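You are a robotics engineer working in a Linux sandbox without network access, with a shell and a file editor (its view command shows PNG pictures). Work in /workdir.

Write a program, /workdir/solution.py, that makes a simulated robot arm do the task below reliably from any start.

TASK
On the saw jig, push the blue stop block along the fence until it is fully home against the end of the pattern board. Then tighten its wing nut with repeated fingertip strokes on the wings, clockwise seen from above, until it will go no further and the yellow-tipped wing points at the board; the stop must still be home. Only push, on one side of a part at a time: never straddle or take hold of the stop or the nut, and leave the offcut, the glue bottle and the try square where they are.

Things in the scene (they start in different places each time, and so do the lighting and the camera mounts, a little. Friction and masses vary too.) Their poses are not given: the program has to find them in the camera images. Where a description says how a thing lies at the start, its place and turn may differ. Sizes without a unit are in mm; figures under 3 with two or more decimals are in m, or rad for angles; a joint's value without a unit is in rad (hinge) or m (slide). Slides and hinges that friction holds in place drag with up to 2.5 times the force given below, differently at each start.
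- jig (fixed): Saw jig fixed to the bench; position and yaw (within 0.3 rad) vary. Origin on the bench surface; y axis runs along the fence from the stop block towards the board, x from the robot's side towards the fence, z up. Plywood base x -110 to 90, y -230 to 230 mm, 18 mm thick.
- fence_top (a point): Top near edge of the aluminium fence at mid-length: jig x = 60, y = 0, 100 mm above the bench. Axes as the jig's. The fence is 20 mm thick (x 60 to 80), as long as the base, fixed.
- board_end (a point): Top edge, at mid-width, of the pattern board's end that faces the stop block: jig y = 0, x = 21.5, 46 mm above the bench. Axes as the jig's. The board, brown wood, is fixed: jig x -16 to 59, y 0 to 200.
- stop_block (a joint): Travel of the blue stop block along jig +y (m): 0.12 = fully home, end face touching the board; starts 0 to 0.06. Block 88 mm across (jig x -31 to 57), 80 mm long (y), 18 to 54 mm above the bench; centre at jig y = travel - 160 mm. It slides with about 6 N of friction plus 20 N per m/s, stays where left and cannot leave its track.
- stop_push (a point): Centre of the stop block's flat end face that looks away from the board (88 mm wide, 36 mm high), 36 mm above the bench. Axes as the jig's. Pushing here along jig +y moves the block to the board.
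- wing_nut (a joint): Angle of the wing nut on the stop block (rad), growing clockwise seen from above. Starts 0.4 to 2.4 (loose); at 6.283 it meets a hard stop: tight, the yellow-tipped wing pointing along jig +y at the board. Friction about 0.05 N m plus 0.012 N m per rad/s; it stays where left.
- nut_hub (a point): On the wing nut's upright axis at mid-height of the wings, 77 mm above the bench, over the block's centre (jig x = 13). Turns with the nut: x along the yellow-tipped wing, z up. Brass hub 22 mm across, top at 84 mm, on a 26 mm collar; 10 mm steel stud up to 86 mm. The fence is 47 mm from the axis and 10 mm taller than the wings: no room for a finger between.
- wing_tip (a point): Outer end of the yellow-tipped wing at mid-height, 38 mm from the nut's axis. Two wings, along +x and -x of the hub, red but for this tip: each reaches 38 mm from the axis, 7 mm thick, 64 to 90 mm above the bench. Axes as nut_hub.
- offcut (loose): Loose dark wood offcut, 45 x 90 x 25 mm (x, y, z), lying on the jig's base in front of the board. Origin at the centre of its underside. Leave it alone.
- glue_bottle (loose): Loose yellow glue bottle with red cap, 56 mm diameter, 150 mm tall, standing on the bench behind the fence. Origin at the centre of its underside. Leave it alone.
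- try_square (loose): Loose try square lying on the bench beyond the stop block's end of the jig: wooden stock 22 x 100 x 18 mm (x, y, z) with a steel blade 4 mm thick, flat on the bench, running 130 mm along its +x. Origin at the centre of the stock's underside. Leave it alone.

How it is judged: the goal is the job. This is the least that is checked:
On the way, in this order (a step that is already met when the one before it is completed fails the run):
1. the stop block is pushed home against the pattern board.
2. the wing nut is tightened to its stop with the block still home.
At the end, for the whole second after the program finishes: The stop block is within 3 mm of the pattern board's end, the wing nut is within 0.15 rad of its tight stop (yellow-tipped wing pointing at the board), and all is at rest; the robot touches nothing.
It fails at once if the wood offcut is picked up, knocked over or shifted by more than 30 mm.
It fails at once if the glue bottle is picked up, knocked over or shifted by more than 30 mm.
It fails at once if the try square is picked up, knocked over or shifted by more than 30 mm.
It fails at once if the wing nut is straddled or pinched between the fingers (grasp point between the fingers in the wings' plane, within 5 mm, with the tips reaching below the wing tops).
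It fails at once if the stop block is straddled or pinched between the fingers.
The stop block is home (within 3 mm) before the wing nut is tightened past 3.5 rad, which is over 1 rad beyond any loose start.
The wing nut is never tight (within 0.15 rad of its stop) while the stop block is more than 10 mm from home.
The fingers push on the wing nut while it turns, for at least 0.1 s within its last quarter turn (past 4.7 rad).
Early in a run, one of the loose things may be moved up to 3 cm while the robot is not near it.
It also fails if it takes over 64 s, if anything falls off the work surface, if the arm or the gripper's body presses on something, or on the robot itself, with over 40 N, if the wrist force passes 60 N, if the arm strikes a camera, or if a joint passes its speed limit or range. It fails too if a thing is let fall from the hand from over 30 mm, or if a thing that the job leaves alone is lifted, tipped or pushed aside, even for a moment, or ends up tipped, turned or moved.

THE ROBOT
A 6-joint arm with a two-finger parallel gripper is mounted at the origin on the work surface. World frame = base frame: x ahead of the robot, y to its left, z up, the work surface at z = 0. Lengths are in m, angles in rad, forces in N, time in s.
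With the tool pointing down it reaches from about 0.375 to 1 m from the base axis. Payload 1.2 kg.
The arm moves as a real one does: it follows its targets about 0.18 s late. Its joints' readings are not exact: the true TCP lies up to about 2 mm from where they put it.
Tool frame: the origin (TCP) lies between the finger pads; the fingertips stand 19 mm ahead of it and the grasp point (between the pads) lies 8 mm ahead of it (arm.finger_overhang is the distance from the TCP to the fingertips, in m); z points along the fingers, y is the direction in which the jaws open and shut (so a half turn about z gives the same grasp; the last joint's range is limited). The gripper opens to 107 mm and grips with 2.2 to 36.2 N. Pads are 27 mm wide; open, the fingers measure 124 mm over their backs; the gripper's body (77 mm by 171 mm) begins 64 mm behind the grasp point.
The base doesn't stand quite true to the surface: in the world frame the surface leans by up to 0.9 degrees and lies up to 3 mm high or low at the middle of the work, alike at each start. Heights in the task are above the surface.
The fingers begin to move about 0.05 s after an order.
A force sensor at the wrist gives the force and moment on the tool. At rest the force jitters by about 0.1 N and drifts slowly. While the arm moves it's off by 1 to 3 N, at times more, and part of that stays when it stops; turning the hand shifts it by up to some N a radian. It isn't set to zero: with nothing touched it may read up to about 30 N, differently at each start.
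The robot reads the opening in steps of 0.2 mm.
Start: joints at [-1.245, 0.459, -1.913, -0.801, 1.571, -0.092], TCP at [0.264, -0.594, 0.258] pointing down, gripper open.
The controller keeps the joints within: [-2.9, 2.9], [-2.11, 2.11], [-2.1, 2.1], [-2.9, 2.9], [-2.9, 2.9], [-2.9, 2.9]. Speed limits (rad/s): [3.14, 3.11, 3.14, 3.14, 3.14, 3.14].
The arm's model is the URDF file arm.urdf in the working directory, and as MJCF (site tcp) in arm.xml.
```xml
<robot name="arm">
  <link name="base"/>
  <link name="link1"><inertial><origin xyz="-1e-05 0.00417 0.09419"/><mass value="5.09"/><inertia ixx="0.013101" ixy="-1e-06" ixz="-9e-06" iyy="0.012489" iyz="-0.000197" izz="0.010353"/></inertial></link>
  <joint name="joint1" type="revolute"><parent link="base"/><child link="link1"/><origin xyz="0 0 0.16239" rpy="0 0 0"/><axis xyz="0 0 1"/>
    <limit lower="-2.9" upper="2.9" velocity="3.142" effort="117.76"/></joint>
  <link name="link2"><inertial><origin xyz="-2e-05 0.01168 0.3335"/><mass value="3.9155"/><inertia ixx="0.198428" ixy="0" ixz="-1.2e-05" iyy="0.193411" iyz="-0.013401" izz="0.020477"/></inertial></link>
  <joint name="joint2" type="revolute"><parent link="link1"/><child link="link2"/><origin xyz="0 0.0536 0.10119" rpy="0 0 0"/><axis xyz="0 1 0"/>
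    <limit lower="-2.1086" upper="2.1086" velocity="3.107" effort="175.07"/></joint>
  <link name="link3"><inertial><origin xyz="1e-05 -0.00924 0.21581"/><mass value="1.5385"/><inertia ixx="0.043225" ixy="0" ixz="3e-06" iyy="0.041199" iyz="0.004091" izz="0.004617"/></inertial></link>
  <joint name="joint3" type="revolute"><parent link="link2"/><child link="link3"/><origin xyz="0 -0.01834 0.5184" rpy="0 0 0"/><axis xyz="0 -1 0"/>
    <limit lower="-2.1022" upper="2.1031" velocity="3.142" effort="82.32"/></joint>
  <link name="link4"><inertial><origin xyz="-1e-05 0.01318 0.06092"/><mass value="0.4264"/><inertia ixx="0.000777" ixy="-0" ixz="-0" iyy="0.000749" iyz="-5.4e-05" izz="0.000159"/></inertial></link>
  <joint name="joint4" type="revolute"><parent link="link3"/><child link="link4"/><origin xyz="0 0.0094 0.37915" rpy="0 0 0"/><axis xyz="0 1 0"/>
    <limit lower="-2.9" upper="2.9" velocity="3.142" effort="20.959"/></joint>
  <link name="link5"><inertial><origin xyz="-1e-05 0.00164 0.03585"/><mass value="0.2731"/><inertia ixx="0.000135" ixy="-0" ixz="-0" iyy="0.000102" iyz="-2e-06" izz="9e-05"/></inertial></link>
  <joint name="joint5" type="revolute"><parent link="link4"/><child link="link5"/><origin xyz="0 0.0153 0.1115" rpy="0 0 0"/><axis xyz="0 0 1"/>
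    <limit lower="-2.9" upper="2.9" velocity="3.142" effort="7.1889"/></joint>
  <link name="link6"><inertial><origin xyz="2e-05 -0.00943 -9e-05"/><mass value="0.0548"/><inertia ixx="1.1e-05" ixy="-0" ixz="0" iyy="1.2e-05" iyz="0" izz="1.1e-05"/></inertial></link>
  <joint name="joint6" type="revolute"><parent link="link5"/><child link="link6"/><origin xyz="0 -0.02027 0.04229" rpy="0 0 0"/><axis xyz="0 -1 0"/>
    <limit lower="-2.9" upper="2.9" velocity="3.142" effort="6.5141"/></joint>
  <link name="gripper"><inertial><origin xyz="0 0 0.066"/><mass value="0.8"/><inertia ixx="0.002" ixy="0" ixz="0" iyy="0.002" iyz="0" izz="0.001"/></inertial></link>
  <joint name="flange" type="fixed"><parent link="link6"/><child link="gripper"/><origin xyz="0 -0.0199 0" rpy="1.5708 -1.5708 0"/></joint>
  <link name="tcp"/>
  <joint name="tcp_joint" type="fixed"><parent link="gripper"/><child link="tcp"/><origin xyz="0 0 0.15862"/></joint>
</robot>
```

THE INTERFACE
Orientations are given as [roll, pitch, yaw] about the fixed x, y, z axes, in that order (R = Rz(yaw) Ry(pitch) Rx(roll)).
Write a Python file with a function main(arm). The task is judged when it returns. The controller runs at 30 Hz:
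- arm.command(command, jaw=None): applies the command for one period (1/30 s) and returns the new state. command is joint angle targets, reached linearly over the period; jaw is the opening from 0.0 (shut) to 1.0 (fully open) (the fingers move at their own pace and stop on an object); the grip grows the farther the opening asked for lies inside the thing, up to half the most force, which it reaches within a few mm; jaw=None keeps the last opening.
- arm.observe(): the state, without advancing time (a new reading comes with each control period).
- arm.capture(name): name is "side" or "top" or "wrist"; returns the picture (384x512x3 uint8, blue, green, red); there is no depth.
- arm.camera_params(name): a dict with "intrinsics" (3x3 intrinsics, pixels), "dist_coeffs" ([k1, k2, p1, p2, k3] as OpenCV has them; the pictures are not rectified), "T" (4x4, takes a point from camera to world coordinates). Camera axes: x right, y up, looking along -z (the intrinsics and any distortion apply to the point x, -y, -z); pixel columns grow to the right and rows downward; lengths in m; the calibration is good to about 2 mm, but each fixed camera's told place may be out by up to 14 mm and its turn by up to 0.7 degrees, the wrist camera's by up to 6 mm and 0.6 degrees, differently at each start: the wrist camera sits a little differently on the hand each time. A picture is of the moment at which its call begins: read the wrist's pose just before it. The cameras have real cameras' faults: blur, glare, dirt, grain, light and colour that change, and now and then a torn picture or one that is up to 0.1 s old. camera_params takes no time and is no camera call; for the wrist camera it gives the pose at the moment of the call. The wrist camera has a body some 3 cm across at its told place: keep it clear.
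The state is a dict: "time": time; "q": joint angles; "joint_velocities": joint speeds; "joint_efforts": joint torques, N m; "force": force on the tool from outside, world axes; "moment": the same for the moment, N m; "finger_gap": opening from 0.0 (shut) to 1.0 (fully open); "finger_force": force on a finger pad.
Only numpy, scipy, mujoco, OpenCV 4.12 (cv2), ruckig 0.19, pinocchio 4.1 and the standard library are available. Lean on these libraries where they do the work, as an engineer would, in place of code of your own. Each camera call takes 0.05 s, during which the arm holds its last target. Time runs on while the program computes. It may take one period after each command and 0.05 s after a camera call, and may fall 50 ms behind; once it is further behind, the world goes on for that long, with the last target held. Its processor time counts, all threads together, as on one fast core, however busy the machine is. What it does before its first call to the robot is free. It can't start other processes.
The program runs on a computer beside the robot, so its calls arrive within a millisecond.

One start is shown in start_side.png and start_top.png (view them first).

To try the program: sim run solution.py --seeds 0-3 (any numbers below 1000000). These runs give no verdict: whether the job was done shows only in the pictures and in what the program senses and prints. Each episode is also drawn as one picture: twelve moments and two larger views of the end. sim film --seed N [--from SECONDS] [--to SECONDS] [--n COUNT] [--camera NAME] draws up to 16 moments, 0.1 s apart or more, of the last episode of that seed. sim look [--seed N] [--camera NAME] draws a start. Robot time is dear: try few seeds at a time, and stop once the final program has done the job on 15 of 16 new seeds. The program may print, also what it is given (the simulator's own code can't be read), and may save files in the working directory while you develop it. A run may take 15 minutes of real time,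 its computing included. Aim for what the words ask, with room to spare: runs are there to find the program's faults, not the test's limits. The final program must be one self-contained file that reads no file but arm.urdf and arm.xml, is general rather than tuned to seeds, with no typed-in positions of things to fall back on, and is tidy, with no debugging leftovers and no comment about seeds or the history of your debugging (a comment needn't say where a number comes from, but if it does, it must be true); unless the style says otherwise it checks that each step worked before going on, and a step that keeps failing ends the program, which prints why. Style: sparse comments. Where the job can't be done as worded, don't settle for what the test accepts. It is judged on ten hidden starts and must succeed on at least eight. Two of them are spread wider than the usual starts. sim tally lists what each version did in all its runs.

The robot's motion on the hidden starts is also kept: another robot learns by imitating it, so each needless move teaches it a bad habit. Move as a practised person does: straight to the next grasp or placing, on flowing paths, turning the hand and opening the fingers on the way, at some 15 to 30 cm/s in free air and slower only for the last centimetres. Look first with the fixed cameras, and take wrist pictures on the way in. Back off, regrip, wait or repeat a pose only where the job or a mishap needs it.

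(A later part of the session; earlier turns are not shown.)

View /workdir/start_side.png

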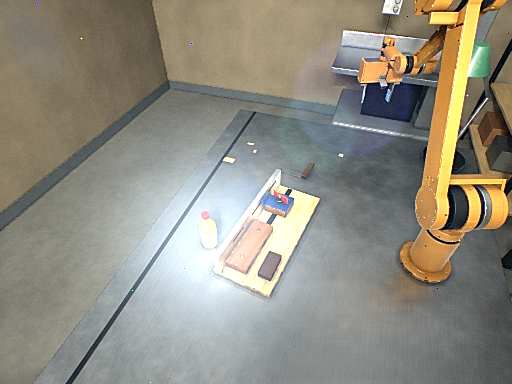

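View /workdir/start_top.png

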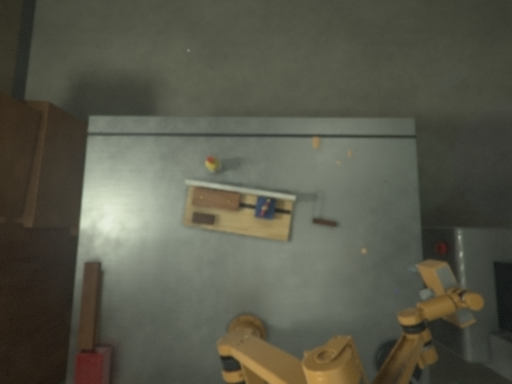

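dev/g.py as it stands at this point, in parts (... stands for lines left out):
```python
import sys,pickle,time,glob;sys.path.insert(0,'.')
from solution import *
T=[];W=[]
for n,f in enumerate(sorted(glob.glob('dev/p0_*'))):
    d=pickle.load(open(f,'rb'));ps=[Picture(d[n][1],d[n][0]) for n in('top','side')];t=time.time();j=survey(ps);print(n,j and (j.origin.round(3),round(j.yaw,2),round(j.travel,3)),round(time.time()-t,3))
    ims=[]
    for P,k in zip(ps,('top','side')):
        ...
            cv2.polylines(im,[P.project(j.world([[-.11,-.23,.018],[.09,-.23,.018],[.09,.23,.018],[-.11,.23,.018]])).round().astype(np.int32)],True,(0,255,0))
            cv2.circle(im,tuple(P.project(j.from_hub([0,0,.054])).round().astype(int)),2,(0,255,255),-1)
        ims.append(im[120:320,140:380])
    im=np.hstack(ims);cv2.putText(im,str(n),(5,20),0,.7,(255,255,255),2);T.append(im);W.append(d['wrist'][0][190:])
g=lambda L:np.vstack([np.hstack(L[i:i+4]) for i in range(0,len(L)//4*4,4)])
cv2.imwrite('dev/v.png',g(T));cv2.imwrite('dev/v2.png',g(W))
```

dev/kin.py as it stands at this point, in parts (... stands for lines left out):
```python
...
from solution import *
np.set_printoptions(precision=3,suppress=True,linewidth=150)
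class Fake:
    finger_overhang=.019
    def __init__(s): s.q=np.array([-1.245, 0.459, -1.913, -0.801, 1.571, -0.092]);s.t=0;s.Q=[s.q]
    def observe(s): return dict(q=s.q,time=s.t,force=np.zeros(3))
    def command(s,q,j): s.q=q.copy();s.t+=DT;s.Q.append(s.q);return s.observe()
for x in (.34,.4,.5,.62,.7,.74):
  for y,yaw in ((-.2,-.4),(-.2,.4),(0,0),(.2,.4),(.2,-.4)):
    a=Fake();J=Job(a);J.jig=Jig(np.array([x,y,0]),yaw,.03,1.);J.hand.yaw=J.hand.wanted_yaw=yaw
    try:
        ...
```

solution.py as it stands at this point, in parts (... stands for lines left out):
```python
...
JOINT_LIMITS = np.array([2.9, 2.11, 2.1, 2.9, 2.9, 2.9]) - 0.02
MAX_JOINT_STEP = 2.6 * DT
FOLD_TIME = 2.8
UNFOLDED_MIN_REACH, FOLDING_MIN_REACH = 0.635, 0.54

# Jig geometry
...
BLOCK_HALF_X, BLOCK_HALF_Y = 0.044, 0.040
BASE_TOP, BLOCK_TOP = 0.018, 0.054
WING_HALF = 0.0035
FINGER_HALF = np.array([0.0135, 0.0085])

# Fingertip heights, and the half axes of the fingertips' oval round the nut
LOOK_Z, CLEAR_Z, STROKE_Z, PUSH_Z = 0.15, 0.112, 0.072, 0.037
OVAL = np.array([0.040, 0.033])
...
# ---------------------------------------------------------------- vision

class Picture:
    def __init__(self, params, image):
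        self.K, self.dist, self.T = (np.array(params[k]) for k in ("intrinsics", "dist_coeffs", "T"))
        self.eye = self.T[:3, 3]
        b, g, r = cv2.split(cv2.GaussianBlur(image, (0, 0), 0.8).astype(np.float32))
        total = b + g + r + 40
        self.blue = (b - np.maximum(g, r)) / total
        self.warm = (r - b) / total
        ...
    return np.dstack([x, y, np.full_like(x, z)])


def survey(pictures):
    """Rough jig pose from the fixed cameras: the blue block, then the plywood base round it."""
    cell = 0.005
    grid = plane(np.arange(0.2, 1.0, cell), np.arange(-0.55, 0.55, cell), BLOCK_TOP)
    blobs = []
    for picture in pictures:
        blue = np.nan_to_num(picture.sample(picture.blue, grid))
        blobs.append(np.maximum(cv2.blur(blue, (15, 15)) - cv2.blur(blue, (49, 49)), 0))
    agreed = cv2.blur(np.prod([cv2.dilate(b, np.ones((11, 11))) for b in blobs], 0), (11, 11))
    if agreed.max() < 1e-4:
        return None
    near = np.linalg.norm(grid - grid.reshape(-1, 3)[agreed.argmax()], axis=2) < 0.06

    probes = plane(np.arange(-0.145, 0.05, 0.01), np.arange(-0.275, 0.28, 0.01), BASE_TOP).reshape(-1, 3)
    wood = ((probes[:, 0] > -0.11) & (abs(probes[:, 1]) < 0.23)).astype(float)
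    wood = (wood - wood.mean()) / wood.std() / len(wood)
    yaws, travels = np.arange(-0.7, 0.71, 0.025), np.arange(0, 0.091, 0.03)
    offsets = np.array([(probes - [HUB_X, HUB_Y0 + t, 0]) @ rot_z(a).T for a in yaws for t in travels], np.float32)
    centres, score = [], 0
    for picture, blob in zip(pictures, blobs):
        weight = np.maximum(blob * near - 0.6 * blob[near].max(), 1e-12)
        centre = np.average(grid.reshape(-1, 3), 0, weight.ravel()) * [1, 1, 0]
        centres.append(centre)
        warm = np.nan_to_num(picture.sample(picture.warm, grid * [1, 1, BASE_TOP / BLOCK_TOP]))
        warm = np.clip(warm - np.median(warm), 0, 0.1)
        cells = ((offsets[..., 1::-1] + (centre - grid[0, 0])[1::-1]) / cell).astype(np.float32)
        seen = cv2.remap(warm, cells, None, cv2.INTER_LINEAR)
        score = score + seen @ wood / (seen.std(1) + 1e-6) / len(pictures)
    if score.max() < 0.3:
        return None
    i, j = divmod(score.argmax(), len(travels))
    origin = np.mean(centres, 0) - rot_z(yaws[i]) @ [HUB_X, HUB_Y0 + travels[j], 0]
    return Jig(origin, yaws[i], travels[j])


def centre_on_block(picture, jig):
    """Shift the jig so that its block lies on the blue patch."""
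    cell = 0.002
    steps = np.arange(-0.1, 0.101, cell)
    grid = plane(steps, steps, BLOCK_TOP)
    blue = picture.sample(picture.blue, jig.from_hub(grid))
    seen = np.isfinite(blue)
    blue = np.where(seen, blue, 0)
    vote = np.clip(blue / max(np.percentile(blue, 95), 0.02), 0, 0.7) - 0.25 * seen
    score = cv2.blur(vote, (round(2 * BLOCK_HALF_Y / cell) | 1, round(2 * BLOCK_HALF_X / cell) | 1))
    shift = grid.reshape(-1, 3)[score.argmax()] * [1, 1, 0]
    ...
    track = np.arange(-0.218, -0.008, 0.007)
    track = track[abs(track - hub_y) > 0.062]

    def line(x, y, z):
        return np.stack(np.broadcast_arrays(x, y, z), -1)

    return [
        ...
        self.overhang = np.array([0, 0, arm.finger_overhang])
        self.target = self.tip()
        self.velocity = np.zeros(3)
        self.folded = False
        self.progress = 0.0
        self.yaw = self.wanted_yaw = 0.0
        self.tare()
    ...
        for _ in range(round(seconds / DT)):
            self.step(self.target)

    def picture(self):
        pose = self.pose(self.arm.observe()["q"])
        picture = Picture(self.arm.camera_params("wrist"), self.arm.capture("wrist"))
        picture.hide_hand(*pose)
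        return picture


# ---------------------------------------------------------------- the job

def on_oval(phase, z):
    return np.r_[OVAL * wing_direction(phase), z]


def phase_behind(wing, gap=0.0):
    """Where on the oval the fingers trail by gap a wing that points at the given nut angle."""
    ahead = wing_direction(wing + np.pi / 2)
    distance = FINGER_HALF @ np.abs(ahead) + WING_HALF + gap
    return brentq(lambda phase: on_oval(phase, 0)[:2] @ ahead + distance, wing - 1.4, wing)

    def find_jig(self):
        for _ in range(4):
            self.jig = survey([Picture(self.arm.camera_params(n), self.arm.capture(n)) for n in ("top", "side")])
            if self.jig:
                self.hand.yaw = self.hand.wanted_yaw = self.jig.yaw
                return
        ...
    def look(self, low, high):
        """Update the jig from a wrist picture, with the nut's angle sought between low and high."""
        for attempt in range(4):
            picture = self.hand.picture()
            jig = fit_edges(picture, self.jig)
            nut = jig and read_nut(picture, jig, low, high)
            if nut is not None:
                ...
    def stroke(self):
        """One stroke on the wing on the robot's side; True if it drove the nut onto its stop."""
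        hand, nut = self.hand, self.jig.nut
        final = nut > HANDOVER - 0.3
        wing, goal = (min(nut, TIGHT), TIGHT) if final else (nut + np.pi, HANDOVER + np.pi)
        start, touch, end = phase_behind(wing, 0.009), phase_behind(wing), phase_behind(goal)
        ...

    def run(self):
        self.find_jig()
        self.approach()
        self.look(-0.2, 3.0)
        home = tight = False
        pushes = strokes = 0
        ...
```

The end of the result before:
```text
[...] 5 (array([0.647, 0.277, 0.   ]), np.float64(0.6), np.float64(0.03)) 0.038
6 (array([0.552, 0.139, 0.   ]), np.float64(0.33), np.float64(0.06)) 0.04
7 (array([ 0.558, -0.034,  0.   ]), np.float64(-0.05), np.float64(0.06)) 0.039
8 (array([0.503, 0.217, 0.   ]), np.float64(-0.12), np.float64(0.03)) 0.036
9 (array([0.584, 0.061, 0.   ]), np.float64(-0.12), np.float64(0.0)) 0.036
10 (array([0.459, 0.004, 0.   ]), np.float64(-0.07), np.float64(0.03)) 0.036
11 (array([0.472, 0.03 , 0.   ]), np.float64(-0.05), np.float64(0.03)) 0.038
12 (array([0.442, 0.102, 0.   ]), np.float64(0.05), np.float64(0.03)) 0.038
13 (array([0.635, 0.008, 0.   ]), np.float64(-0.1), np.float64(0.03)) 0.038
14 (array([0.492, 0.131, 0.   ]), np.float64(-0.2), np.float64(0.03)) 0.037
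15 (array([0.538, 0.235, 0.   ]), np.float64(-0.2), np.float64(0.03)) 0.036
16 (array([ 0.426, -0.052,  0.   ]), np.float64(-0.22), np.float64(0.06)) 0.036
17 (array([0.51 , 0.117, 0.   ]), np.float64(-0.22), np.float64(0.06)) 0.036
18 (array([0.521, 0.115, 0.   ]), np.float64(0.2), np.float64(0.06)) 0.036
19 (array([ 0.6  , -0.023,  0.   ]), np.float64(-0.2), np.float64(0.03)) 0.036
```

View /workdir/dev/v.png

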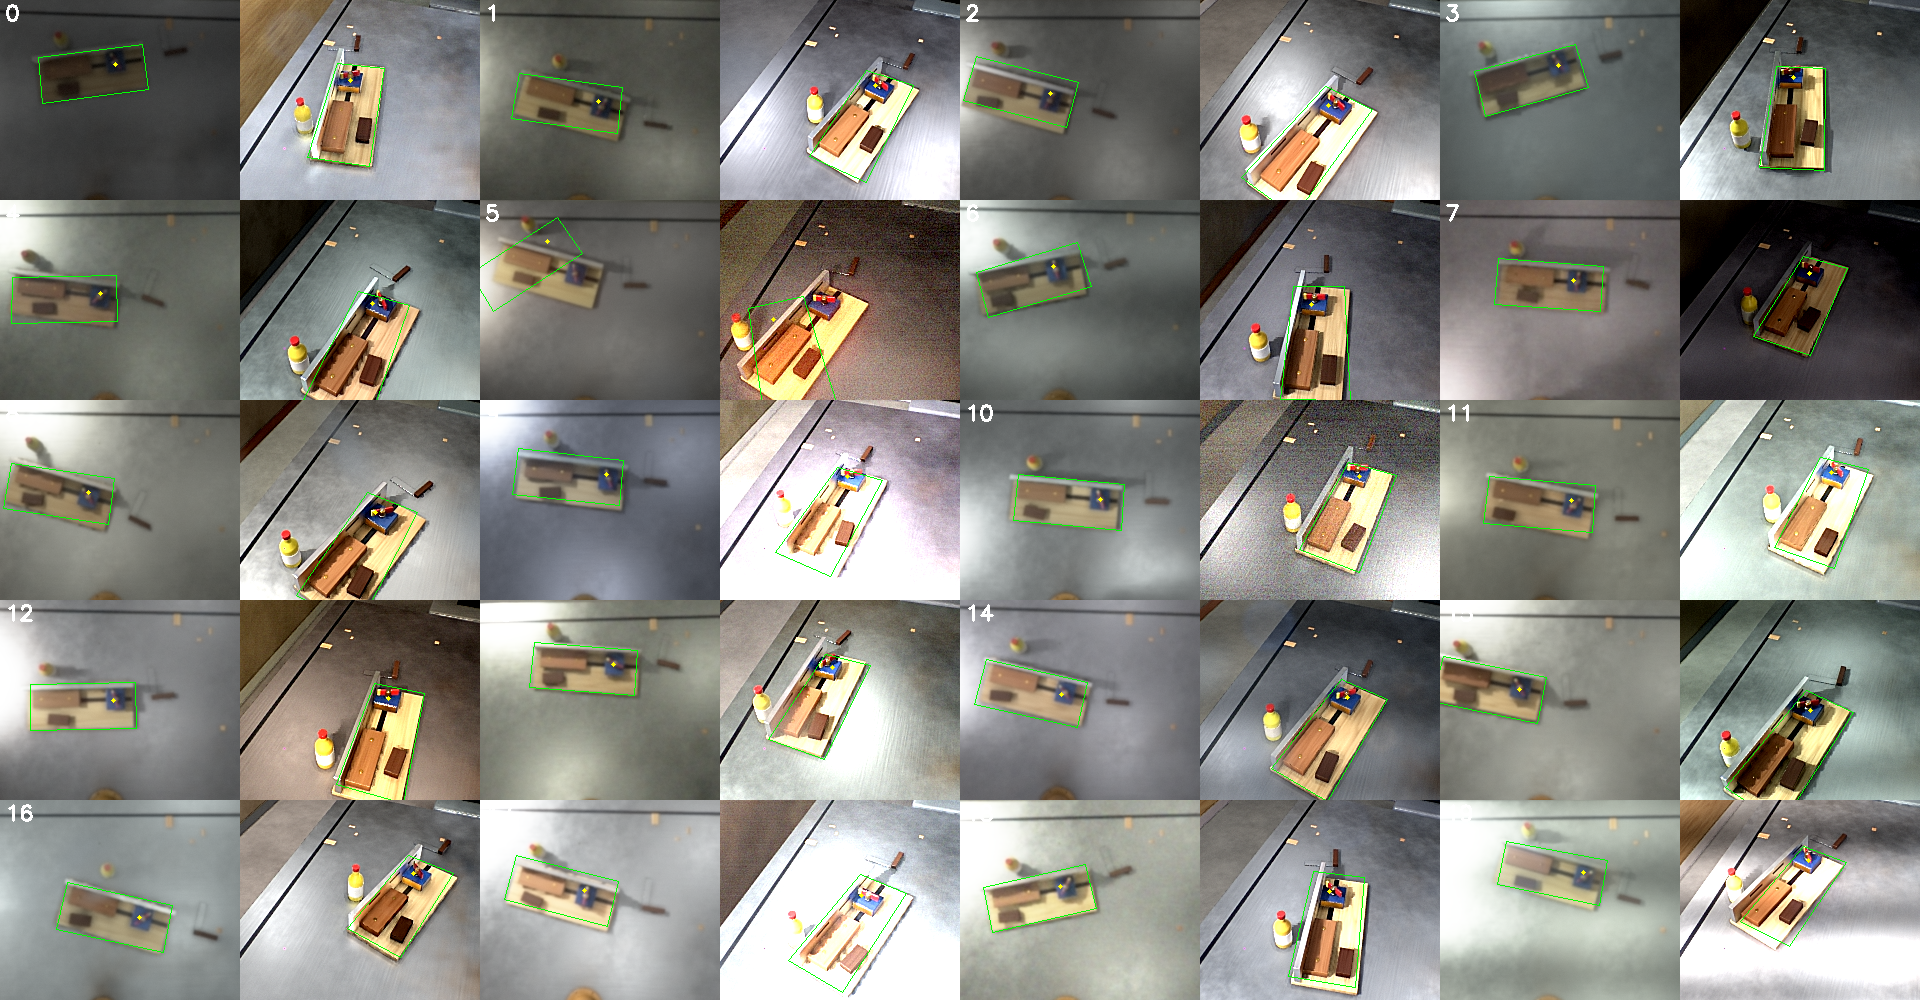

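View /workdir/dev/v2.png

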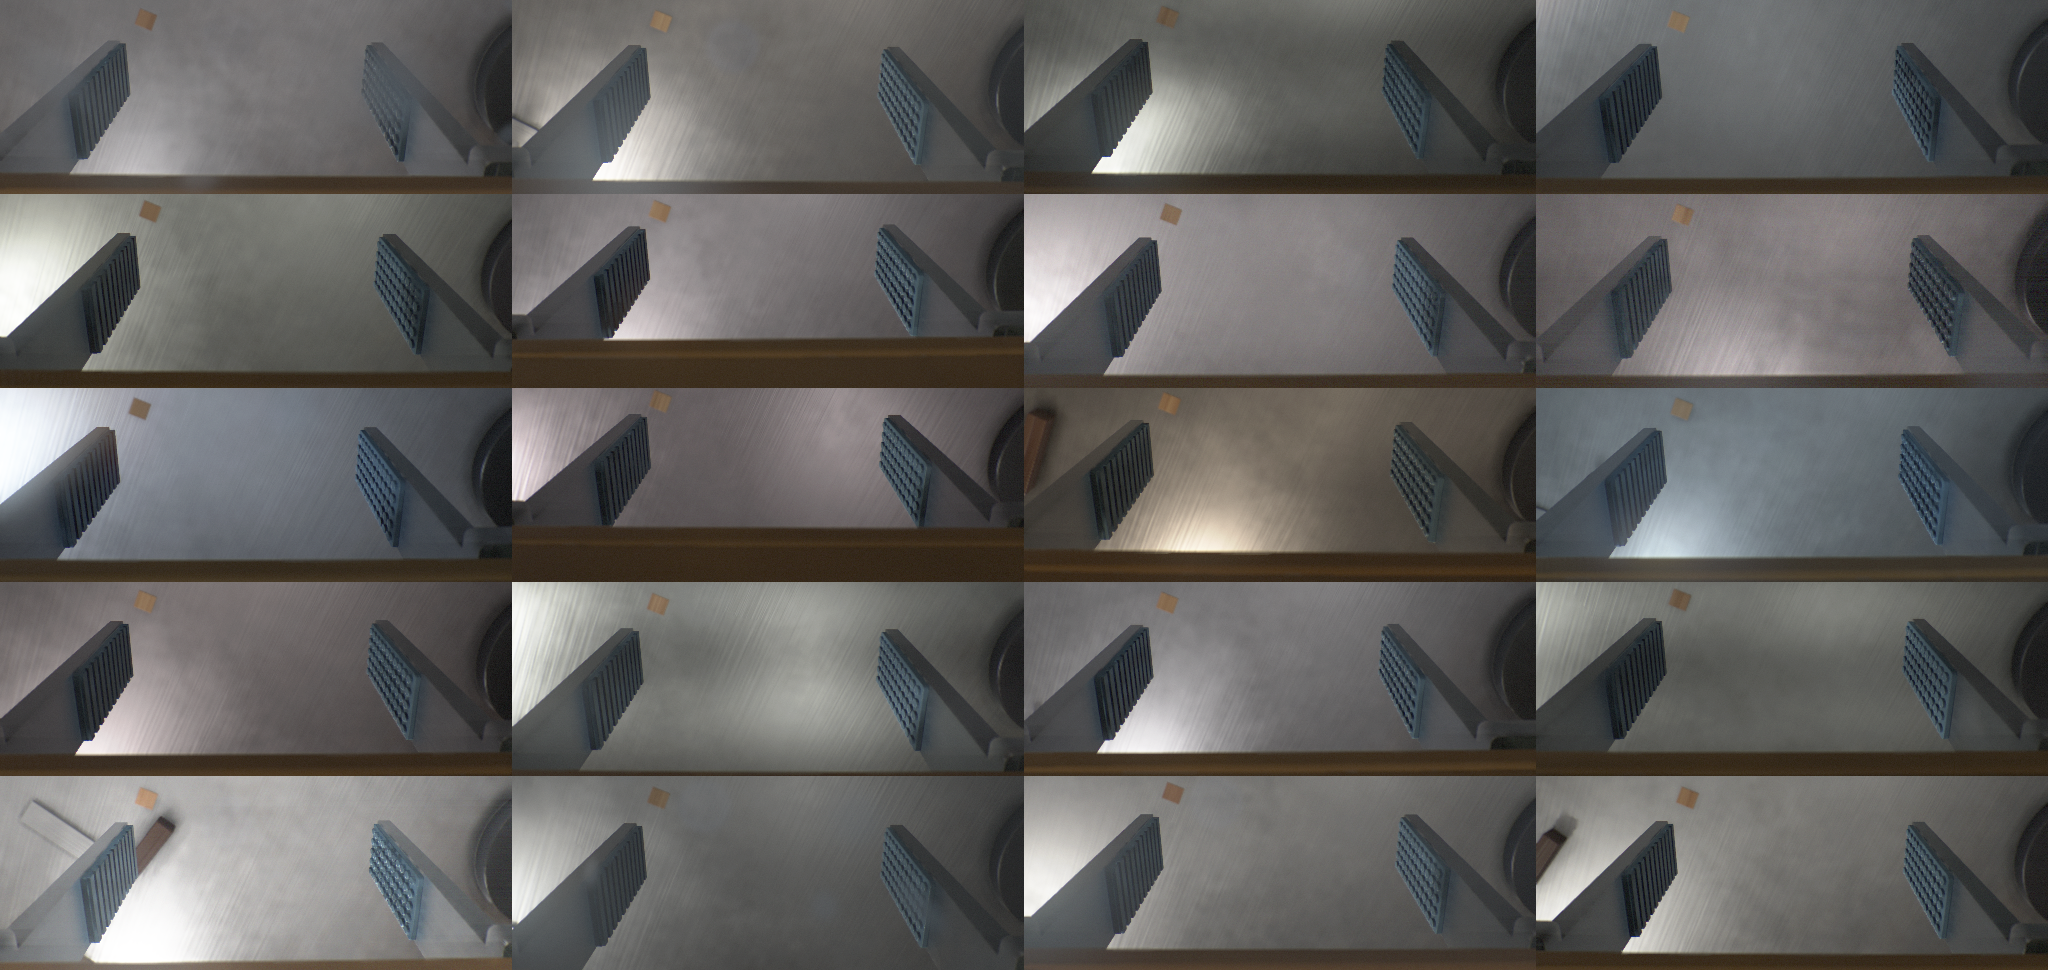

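```bash
cd /workdir; python3 - <<'E'
s=open('solution.py').read()
def rep(a,b):
    global s
    assert s.count(a)==1,a
    s=s.replace(a,b)
rep('''    def __init__(self, params, image):
        self.K, self.dist, self.T = (np.array(params[k]) for k in ("intrinsics", "dist_coeffs", "T"))
        self.eye = self.T[:3, 3]
        b, g, r = cv2.split(cv2.GaussianBlur(image, (0, 0), 0.8).astype(np.float32))
''','''    def __init__(self, params, image, grey_points=None):
        self.K, self.dist, self.T = (np.array(params[k]) for k in ("intrinsics", "dist_coeffs", "T"))
        self.eye = self.T[:3, 3]
        bgr = cv2.split(cv2.GaussianBlur(image, (0, 0), 0.8).astype(np.float32))
        if grey_points is not None:
            grey = np.array([np.nanmedian(self.sample(c, grey_points)) for c in bgr]) + 1
            bgr = [c * gain for c, gain in zip(bgr, grey.mean() / grey)]
        b, g, r = bgr
''')
rep('''def survey(pictures):''','''def line(x, y, z):
    return np.stack(np.broadcast_arrays(x, y, z), -1)


def mount_error(picture, tcp, rotation, gap):
    """How far the wrist camera sits from its told place, in tool axes, judged by the open fingers."""
    t = np.linspace(0, 1, 6)
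    half_width, inner, outer, tip = FINGER_HALF[0], gap / 2, gap / 2 + FINGER_HALF[1], 0.019
    outline = [(line(half_width, inner + 0.003 + 0.004 * t, tip), (1, 0, 0)),
               (line(0.02 * t - 0.01, inner, tip), (0, -1, 0)),
               (line(half_width, outer, tip - 0.002 - 0.016 * t), (0, 1, 0)),
               (line(-half_width, inner, tip - 0.002 - 0.016 * t), (-1, 0, 0))]
    points = np.vstack([p * [1, side, 1] for p, _ in outline for side in (-1, 1)])
    normals = np.vstack([np.tile(n, (len(t), 1)) * [1, side, 1] for _, n in outline for side in (-1, 1)])
    best = np.zeros(3)
    for step, width in ((0.002, 0.0016), (0.0005, 0.0008)):
        shifts = best + step * (np.indices((9, 9, 9)).reshape(3, -1).T - 4)
        inside, outside = (picture.sample(picture.dark, tcp + (points + w * normals - shifts[:, None]) @ rotation.T)
                           for w in (-width, width))
        score = np.clip(np.nan_to_num(inside - outside), -0.1, 0.1).mean(1)
        best = shifts[score.argmax()]
    return best if score.max() > 0.02 else None


def survey(pictures):''')
rep('''
    def line(x, y, z):
        return np.stack(np.broadcast_arrays(x, y, z), -1)

    return [''','''    return [''')
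i=s.index('    cell = 0.005\n'); j=s.index("def centre_on_block")
s=s[:i]+'''    blobs = []
    for picture in pictures:
        blue = np.clip(np.nan_to_num(picture.sample(picture.blue, BENCH)), 0, None)
        blob = np.maximum(cv2.blur(blue, (15, 15)) - cv2.blur(blue, (49, 49)), 0)
        blobs.append(blob / (blob.max() + 0.01))
    agreed = cv2.blur(sum(np.sqrt(cv2.dilate(b, np.ones((11, 11)))) for b in blobs), (11, 11))
    for _ in range(3):
        near = np.linalg.norm(BENCH - BENCH.reshape(-1, 3)[agreed.argmax()], axis=2) < 0.06
        weights = [np.maximum(b - 0.6 * b[near].max(), 1e-9)[near] for b in blobs]
        jig = match_base(pictures, [np.average(BENCH[near], 0, w) * [1, 1, 0] for w in weights])
        if jig:
            return jig
        agreed[near] = 0
    return None


def match_base(pictures, blocks):
    """The jig pose whose base best covers the wood colour round the block seen in each picture."""
    probes = plane(np.arange(-0.154, 0.045, 0.0125), np.arange(-0.275, 0.28, 0.01), 0).reshape(-1, 3)
    wood = ((probes[:, 0] > -0.11) & (abs(probes[:, 1]) < 0.23)).astype(np.float32)
    wood = (wood - wood.mean()) / wood.std() / len(wood)
    yaws = np.arange(-0.6, 0.61, 0.03)
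    hubs = plane(HUB_X + np.arange(-0.02, 0.031, 0.01), HUB_Y0 + np.arange(-0.015, 0.08, 0.015), 0).reshape(-1, 3)
    offsets = np.vstack([((probes - hubs[:, None]) @ rot_z(a).T)[..., 1::-1].astype(np.float32) for a in yaws])
    scores = []
    for picture, block in zip(pictures, blocks):
        warm = np.clip(np.nan_to_num(picture.sample(picture.warm, BENCH * [1, 1, BASE_TOP / BLOCK_TOP])), 0, 0.08)
        cells = (offsets + (block - BENCH[0, 0])[1::-1].astype(np.float32)) / BENCH_CELL
        seen = cv2.remap(cv2.blur(warm, (3, 3)), cells, None, cv2.INTER_LINEAR)
        scores.append((seen @ wood / (seen.std(1) + 1e-3)).reshape(len(yaws), -1))
    scores = np.maximum(scores, 1e-3)
    i = (scores.max(2) ** 3).sum(0).argmax()
    quality, hubs = scores[:, i].max(1), hubs[scores[:, i].argmax(1)]
    if quality.max() < 0.6:
        return None
    origin = np.average(blocks - hubs @ rot_z(yaws[i]).T, 0, quality ** 3)
    return Jig(origin, yaws[i], np.average(hubs[:, 1], 0, quality ** 3) - HUB_Y0)


'''+s[j:]
rep('''def line(x, y, z):
    return''','''BENCH_CELL = 0.005
BENCH = plane(np.arange(0.15, 0.9, BENCH_CELL), np.arange(-0.55, 0.65, BENCH_CELL), BLOCK_TOP)


def line(x, y, z):
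    return''')
rep('''        self.folded = False
''','''        self.camera_error = np.zeros(3)
        self.folded = False
''')
i=s.index('    def picture(self):'); j=s.index("# ---------------------------------------------------------------- the job")
s=s[:i]+'''    def picture(self):
        tcp, rotation = self.pose(self.arm.observe()["q"])
        picture = Picture(self.arm.camera_params("wrist"), self.arm.capture("wrist"))
        picture.eye = picture.eye + rotation @ self.camera_error
        return picture, tcp, rotation

    def calibrate_camera(self):
        for _ in range(4):
            error = mount_error(*self.picture(), FULL_GAP * self.state["finger_gap"])
            if error is not None:
                self.camera_error = error
                return
        raise Failure("the wrist camera does not show the fingers")


'''+s[j:]
rep('''            picture = self.hand.picture()
''','''            picture, tcp, rotation = self.hand.picture()
            picture.hide_hand(tcp, rotation)
''')
rep("FINGER_HALF = np.array([0.0135, 0.0085])\n","FINGER_HALF = np.array([0.0135, 0.0085])\nFULL_GAP = 0.107\n")
rep('''            self.jig = survey([Picture(self.arm.camera_params(n), self.arm.capture(n)) for n in ("top", "side")])
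''','''            self.jig = survey([Picture(self.arm.camera_params(name), self.arm.capture(name), BENCH)
                               for name in ("top", "side")])
''')
rep("        self.approach()\n","        self.hand.calibrate_camera()\n        self.approach()\n")
rep("0.635, 0.54","0.635, 0.58")
rep("nut > HANDOVER - 0.3","nut > HANDOVER - 0.45")
open('solution.py','w').write(s)
s=open('dev/g.py').read()
s=s.replace("d[n][0]) for","d[n][0],BENCH) for").replace("T=[];W=[]","""T=[];W=[]
class F:
    finger_overhang=.019
    def observe(s): return dict(q=np.zeros(6),force=np.zeros(3))
H=Hand(F())""").replace("W.append(d['wrist'][0][190:])","""
    P=Picture(d['wrist'][1],d['wrist'][0]);tcp,R=H.pose(d['s']['q']);t=time.time();e=mount_error(P,tcp,R,.107);print('   ',e if e is None else e*1e3,round(time.time()-t,3));im=d['wrist'][0].copy()
    if e is not None:
      for sd in(-1,1):
        o=np.array([[.0135,.062,0],[.0135,.062,.019],[.0135,.0535,.019],[-.0135,.0535,.019],[-.0135,.0535,0]])*[1,sd,1]
        cv2.polylines(im,[P.project(tcp+(o-e)@R.T).round().astype(np.int32)],False,(0,255,0))
    W.append(im[190:])""")
open('dev/g.py','w').write(s)
E
sed -i 's/for x in (.34,.4,.5,.62,.7,.74)/for x in (.37,.42,.5,.62,.7)/; s/((-.2,-.4),(-.2,.4),(0,0),(.2,.4),(.2,-.4))/((-.15,-.4),(-.15,.4),(0,0),(.1,-.4),(.2,-.4),(.35,.4),(.35,-.4))/' dev/kin.py; python3 dev/kin.py | cut -c1-120
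sed 's/^    return best if/    print("   sc",score.max());return best if/; s/^    if quality.max() < 0.6/    print("  q",quality)\n&/' solution.py > dev/solution.py; sed -i "s/sys.path.insert(0,'.')/sys.path.insert(0,'dev')/" dev/g.py; python3 dev/g.py | paste - - - -
```

View /workdir/dev/v.png

View /workdir/dev/v2.png

```text
0.37 -0.15 -0.4 3.07 1.00 13.20 tilt 0.00 low 0.166 [0.517 0.366 0.519 1.97  1.683 0.39 ] [1.245 0.913 1.931 2.412 1.571
0.37 -0.15 0.4 3.00 1.00 13.13 tilt 0.00 low 0.160 [0.591 0.467 0.755 2.031 1.683 0.527] [1.245 1.036 1.913 2.594 1.571 
0.37 0 0 2.93 1.00 13.07 tilt 0.00 low 0.163 [0.655 0.425 0.55  1.969 1.683 0.395] [1.245 0.89  2.012 2.343 1.571 0.613]
0.37 0.1 -0.4 the jig is out of the arm's reach 1.5333333333333348 [-0.442  0.4   -2.076  0.89  -0.224 -0.063]
0.37 0.2 -0.4 the jig is out of the arm's reach 1.5000000000000013 [-0.348  0.403 -2.075  0.832 -0.168 -0.012]
0.37 0.35 0.4 3.67 1.00 13.80 tilt 0.00 low 0.164 [0.845 0.303 0.532 1.998 1.683 0.591] [1.245 0.974 1.913 2.561 1.571 0
0.37 0.35 -0.4 3.63 1.00 13.77 tilt 0.00 low 0.184 [0.835 0.402 0.64  1.922 1.683 0.813] [1.245 0.924 2.008 2.379 1.571 
0.42 -0.15 -0.4 3.03 1.00 13.17 tilt 0.00 low 0.168 [0.54  0.392 0.554 1.981 1.683 0.348] [1.245 0.952 1.913 2.466 1.571
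0.42 -0.15 0.4 2.97 1.00 13.10 tilt 0.00 low 0.160 [0.612 0.524 0.877 2.058 1.683 0.489] [1.245 1.099 1.913 2.676 1.571 
0.42 0 0 2.93 1.00 13.07 tilt 0.00 low 0.164 [0.67  0.434 0.547 1.986 1.683 0.355] [1.245 0.936 1.913 2.416 1.571 0.552]
0.42 0.1 -0.4 3.00 1.00 13.13 tilt 0.00 low 0.175 [0.732 0.428 0.632 1.951 1.683 0.419] [1.245 0.877 2.041 2.294 1.571 0
0.42 0.2 -0.4 3.10 1.00 13.23 tilt 0.00 low 0.180 [0.811 0.394 0.669 1.931 1.683 0.38 ] [1.245 0.896 2.058 2.319 1.571 0
0.42 0.35 0.4 3.67 1.00 13.80 tilt 0.00 low 0.164 [0.849 0.339 0.63  2.028 1.683 0.548] [1.245 1.026 1.913 2.635 1.571 0
0.42 0.35 -0.4 3.60 1.00 13.73 tilt 0.00 low 0.183 [0.842 0.364 0.575 1.938 1.683 0.728] [1.245 0.974 1.953 2.432 1.571 
0.5 -0.15 -0.4 3.00 1.00 13.13 tilt 0.00 low 0.170 [0.576 0.454 0.719 2.021 1.683 0.309] [1.245 1.028 1.913 2.571 1.571 
0.5 -0.15 0.4 2.93 1.00 13.07 tilt 0.00 low 0.160 [0.643 0.66  1.146 2.12  1.683 0.441] [1.245 1.232 1.913 2.855 1.571 0
0.5 0 0 2.90 1.00 13.03 tilt 0.00 low 0.165 [0.702 0.503 0.742 2.033 1.683 0.305] [1.245 1.026 1.913 2.539 1.571 0.474]
0.5 0.1 -0.4 2.97 1.00 13.10 tilt 0.00 low 0.176 [0.755 0.429 0.544 1.972 1.683 0.352] [1.245 0.958 1.941 2.39  1.571 0.
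0.5 0.2 -0.4 3.07 1.00 13.20 tilt 0.00 low 0.181 [0.829 0.367 0.567 1.955 1.683 0.332] [1.245 0.978 1.957 2.424 1.571 0.
0.5 0.35 0.4 3.73 1.00 13.87 tilt 0.00 low 0.163 [0.848 0.433 0.792 2.076 1.683 0.484] [1.245 1.131 1.913 2.778 1.571 0.
0.5 0.35 -0.4 3.63 1.00 13.77 tilt 0.00 low 0.182 [0.842 0.315 0.482 1.982 1.683 0.615] [1.245 1.076 1.913 2.581 1.571 0
0.62 -0.15 -0.4 2.93 1.00 13.07 tilt 0.00 low 0.171 [0.625 0.604 1.036 2.095 1.683 0.262] [1.245 1.194 1.913 2.784 1.571
0.62 -0.15 0.4 2.90 0.00 13.03 tilt 0.00 low 0.274 [0.348 0.316 0.404 0.421 0.    0.523] [1.245 0.929 2.054 1.224 1.571 
0.62 0 0 2.93 1.00 13.07 tilt 0.00 low 0.166 [0.749 0.692 1.182 2.132 1.683 0.251] [1.245 1.22  1.913 2.825 1.571 0.391]
0.62 0.1 -0.4 2.97 1.00 13.10 tilt 0.00 low 0.178 [0.794 0.505 0.789 2.047 1.683 0.284] [1.245 1.124 1.913 2.649 1.571 0
0.62 0.2 -0.4 3.13 1.00 13.27 tilt 0.00 low 0.181 [0.841 0.447 0.733 2.037 1.683 0.324] [1.245 1.167 1.913 2.711 1.571 0
0.62 0.35 0.4 3.90 0.00 14.03 tilt 0.00 low 0.317 [0.467 0.361 0.316 0.488 0.    0.48 ] [1.245 0.887 2.027 1.131 1.571 0
0.62 0.35 -0.4 3.67 1.00 13.80 tilt 0.00 low 0.181 [0.848 0.394 0.725 2.055 1.683 0.508] [1.245 1.326 1.913 2.88  1.571 
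0.7 -0.15 -0.4 2.90 0.00 13.03 tilt 0.00 low 0.273 [0.306 0.327 0.234 0.416 0.    0.237] [1.245 0.881 1.927 1.129 1.571 
0.7 -0.15 0.4 2.93 0.00 13.07 tilt 0.00 low 0.283 [0.392 0.317 0.488 0.398 0.    0.502] [1.245 1.017 1.913 1.07  1.571 0
0.7 0 0 2.97 0.00 13.10 tilt 0.00 low 0.290 [0.415 0.351 0.307 0.476 0.    0.32 ] [1.245 0.895 1.961 1.146 1.571 0.452]
0.7 0.1 -0.4 3.00 0.00 13.13 tilt 0.00 low 0.297 [0.446 0.413 0.23  0.587 0.    0.448] [1.245 0.855 2.022 1.266 1.571 0.
0.7 0.2 -0.4 3.30 0.00 13.43 tilt 0.00 low 0.317 [0.458 0.417 0.234 0.589 0.    0.494] [1.245 0.865 2.038 1.276 1.571 0.
0.7 0.35 0.4 4.03 0.00 14.17 tilt 0.00 low 0.317 [0.468 0.321 0.468 0.423 0.    0.482] [1.245 0.968 2.035 0.987 1.571 0.
0.7 0.35 -0.4 3.80 0.00 13.93 tilt 0.00 low 0.317 [0.463 0.406 0.287 0.563 0.    0.504] [1.245 0.905 2.016 1.231 1.571 0
  q [0.8545442 0.8573792]	0 (array([0.601, 0.037, 0.   ]), np.float64(0.15), np.float64(0.053)) 0.12	   sc 0.041646186	    [1.5 1.5 1.5] 0.009
  q [0.85002786 0.7250291 ]	1 (array([0.474, 0.044, 0.   ]), np.float64(-0.27), np.float64(0.051)) 0.086	   sc 0.049294874	    [ 3.  -2.5  2. ] 0.009
  q [0.8574764 0.5739446]	2 (array([0.512, 0.188, 0.   ]), np.float64(-0.27), np.float64(0.033)) 0.097	   sc 0.06732144	    [1.  2.5 0.5] 0.009
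  q [0.83219564 0.86792344]	3 (array([0.572, 0.084, 0.   ]), np.float64(0.27), np.float64(0.023)) 0.084	   sc 0.06664473	    [2.5 3.5 1. ] 0.009
  q [0.83890414 0.87514615]	4 (array([0.496, 0.191, 0.   ]), np.float64(-0.15), np.float64(0.0)) 0.084	   sc 0.07601961	    [ 0.  -3.5  3.5] 0.009
  q [0.86560655 0.5828509 ]	5 (array([0.596, 0.17 , 0.   ]), np.float64(-0.27), np.float64(0.052)) 0.086	   sc 0.06631147	    [-1. -1. -4.] 0.009
  q [0.83707976 0.8718596 ]	6 (array([0.542, 0.143, 0.   ]), np.float64(0.18), np.float64(0.053)) 0.083	   sc 0.07800016	    [ 2.5 -2.   2. ] 0.009
  q [0.853115  0.8434323]	7 (array([ 0.551, -0.043,  0.   ]), np.float64(-0.09), np.float64(0.067)) 0.085	   sc 0.06433939	    [ 0.5 -2.5  4.5] 0.009
  q [0.8525468 0.8726327]	8 (array([0.496, 0.212, 0.   ]), np.float64(-0.27), np.float64(0.038)) 0.084	   sc 0.073944755	    [-0.5  5.   4.5] 0.009
  q [0.8458912  0.49051228]	9 (array([0.566, 0.042, 0.   ]), np.float64(-0.18), np.float64(0.017)) 0.093	   sc 0.072997265	    [-4.5 -2.  -1.5] 0.01
  q [0.8587009 0.73607  ]	10 (array([0.463, 0.021, 0.   ]), np.float64(-0.12), np.float64(0.015)) 0.09	   sc 0.045672506	    [-3.5  0.5  4.5] 0.01
  q [0.85066503 0.5992831 ]	11 (array([0.456, 0.039, 0.   ]), np.float64(-0.18), np.float64(0.022)) 0.087	   sc 0.056511294	    [0.5 1.  1.5] 0.009
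  q [0.839607   0.65928185]	12 (array([0.438, 0.108, 0.   ]), np.float64(0.03), np.float64(0.02)) 0.086	   sc 0.06489209	    [ 0.  -1.   2.5] 0.009
  q [0.85755473 0.6134739 ]	13 (array([ 0.628, -0.003,  0.   ]), np.float64(-0.09), np.float64(0.041)) 0.09	   sc 0.07111525	    [3.  0.5 4. ] 0.009
  q [0.8612681 0.8638204]	14 (array([0.494, 0.129, 0.   ]), np.float64(-0.21), np.float64(0.03)) 0.085	   sc 0.065754764	    [ 3.5  3.  -2. ] 0.009
  q [0.8451557 0.8784956]	15 (array([0.536, 0.243, 0.   ]), np.float64(-0.21), np.float64(0.023)) 0.081	   sc 0.07188729	    [-2.   0.   4.5] 0.009
  q [0.8442675 0.8510015]	16 (array([ 0.419, -0.048,  0.   ]), np.float64(-0.33), np.float64(0.06)) 0.086	   sc 0.04312219	    [ 3.  -2.5  2. ] 0.009
  q [0.8694445  0.46965325]	17 (array([0.483, 0.115, 0.   ]), np.float64(-0.27), np.float64(0.062)) 0.089	   sc 0.052258316	    [ 2.  -2.5  7.5] 0.009
  q [0.85511756 0.85303146]	18 (array([0.507, 0.114, 0.   ]), np.float64(0.15), np.float64(0.06)) 0.097	   sc 0.06837403	    [ 0. -3.  2.] 0.009
  q [0.7417857  0.51208884]	19 (array([ 0.594, -0.009,  0.   ]), np.float64(-0.33), np.float64(0.023)) 0.085	   sc 0.069569804	    [ 4.5 -2.5 -1. ] 0.009
```

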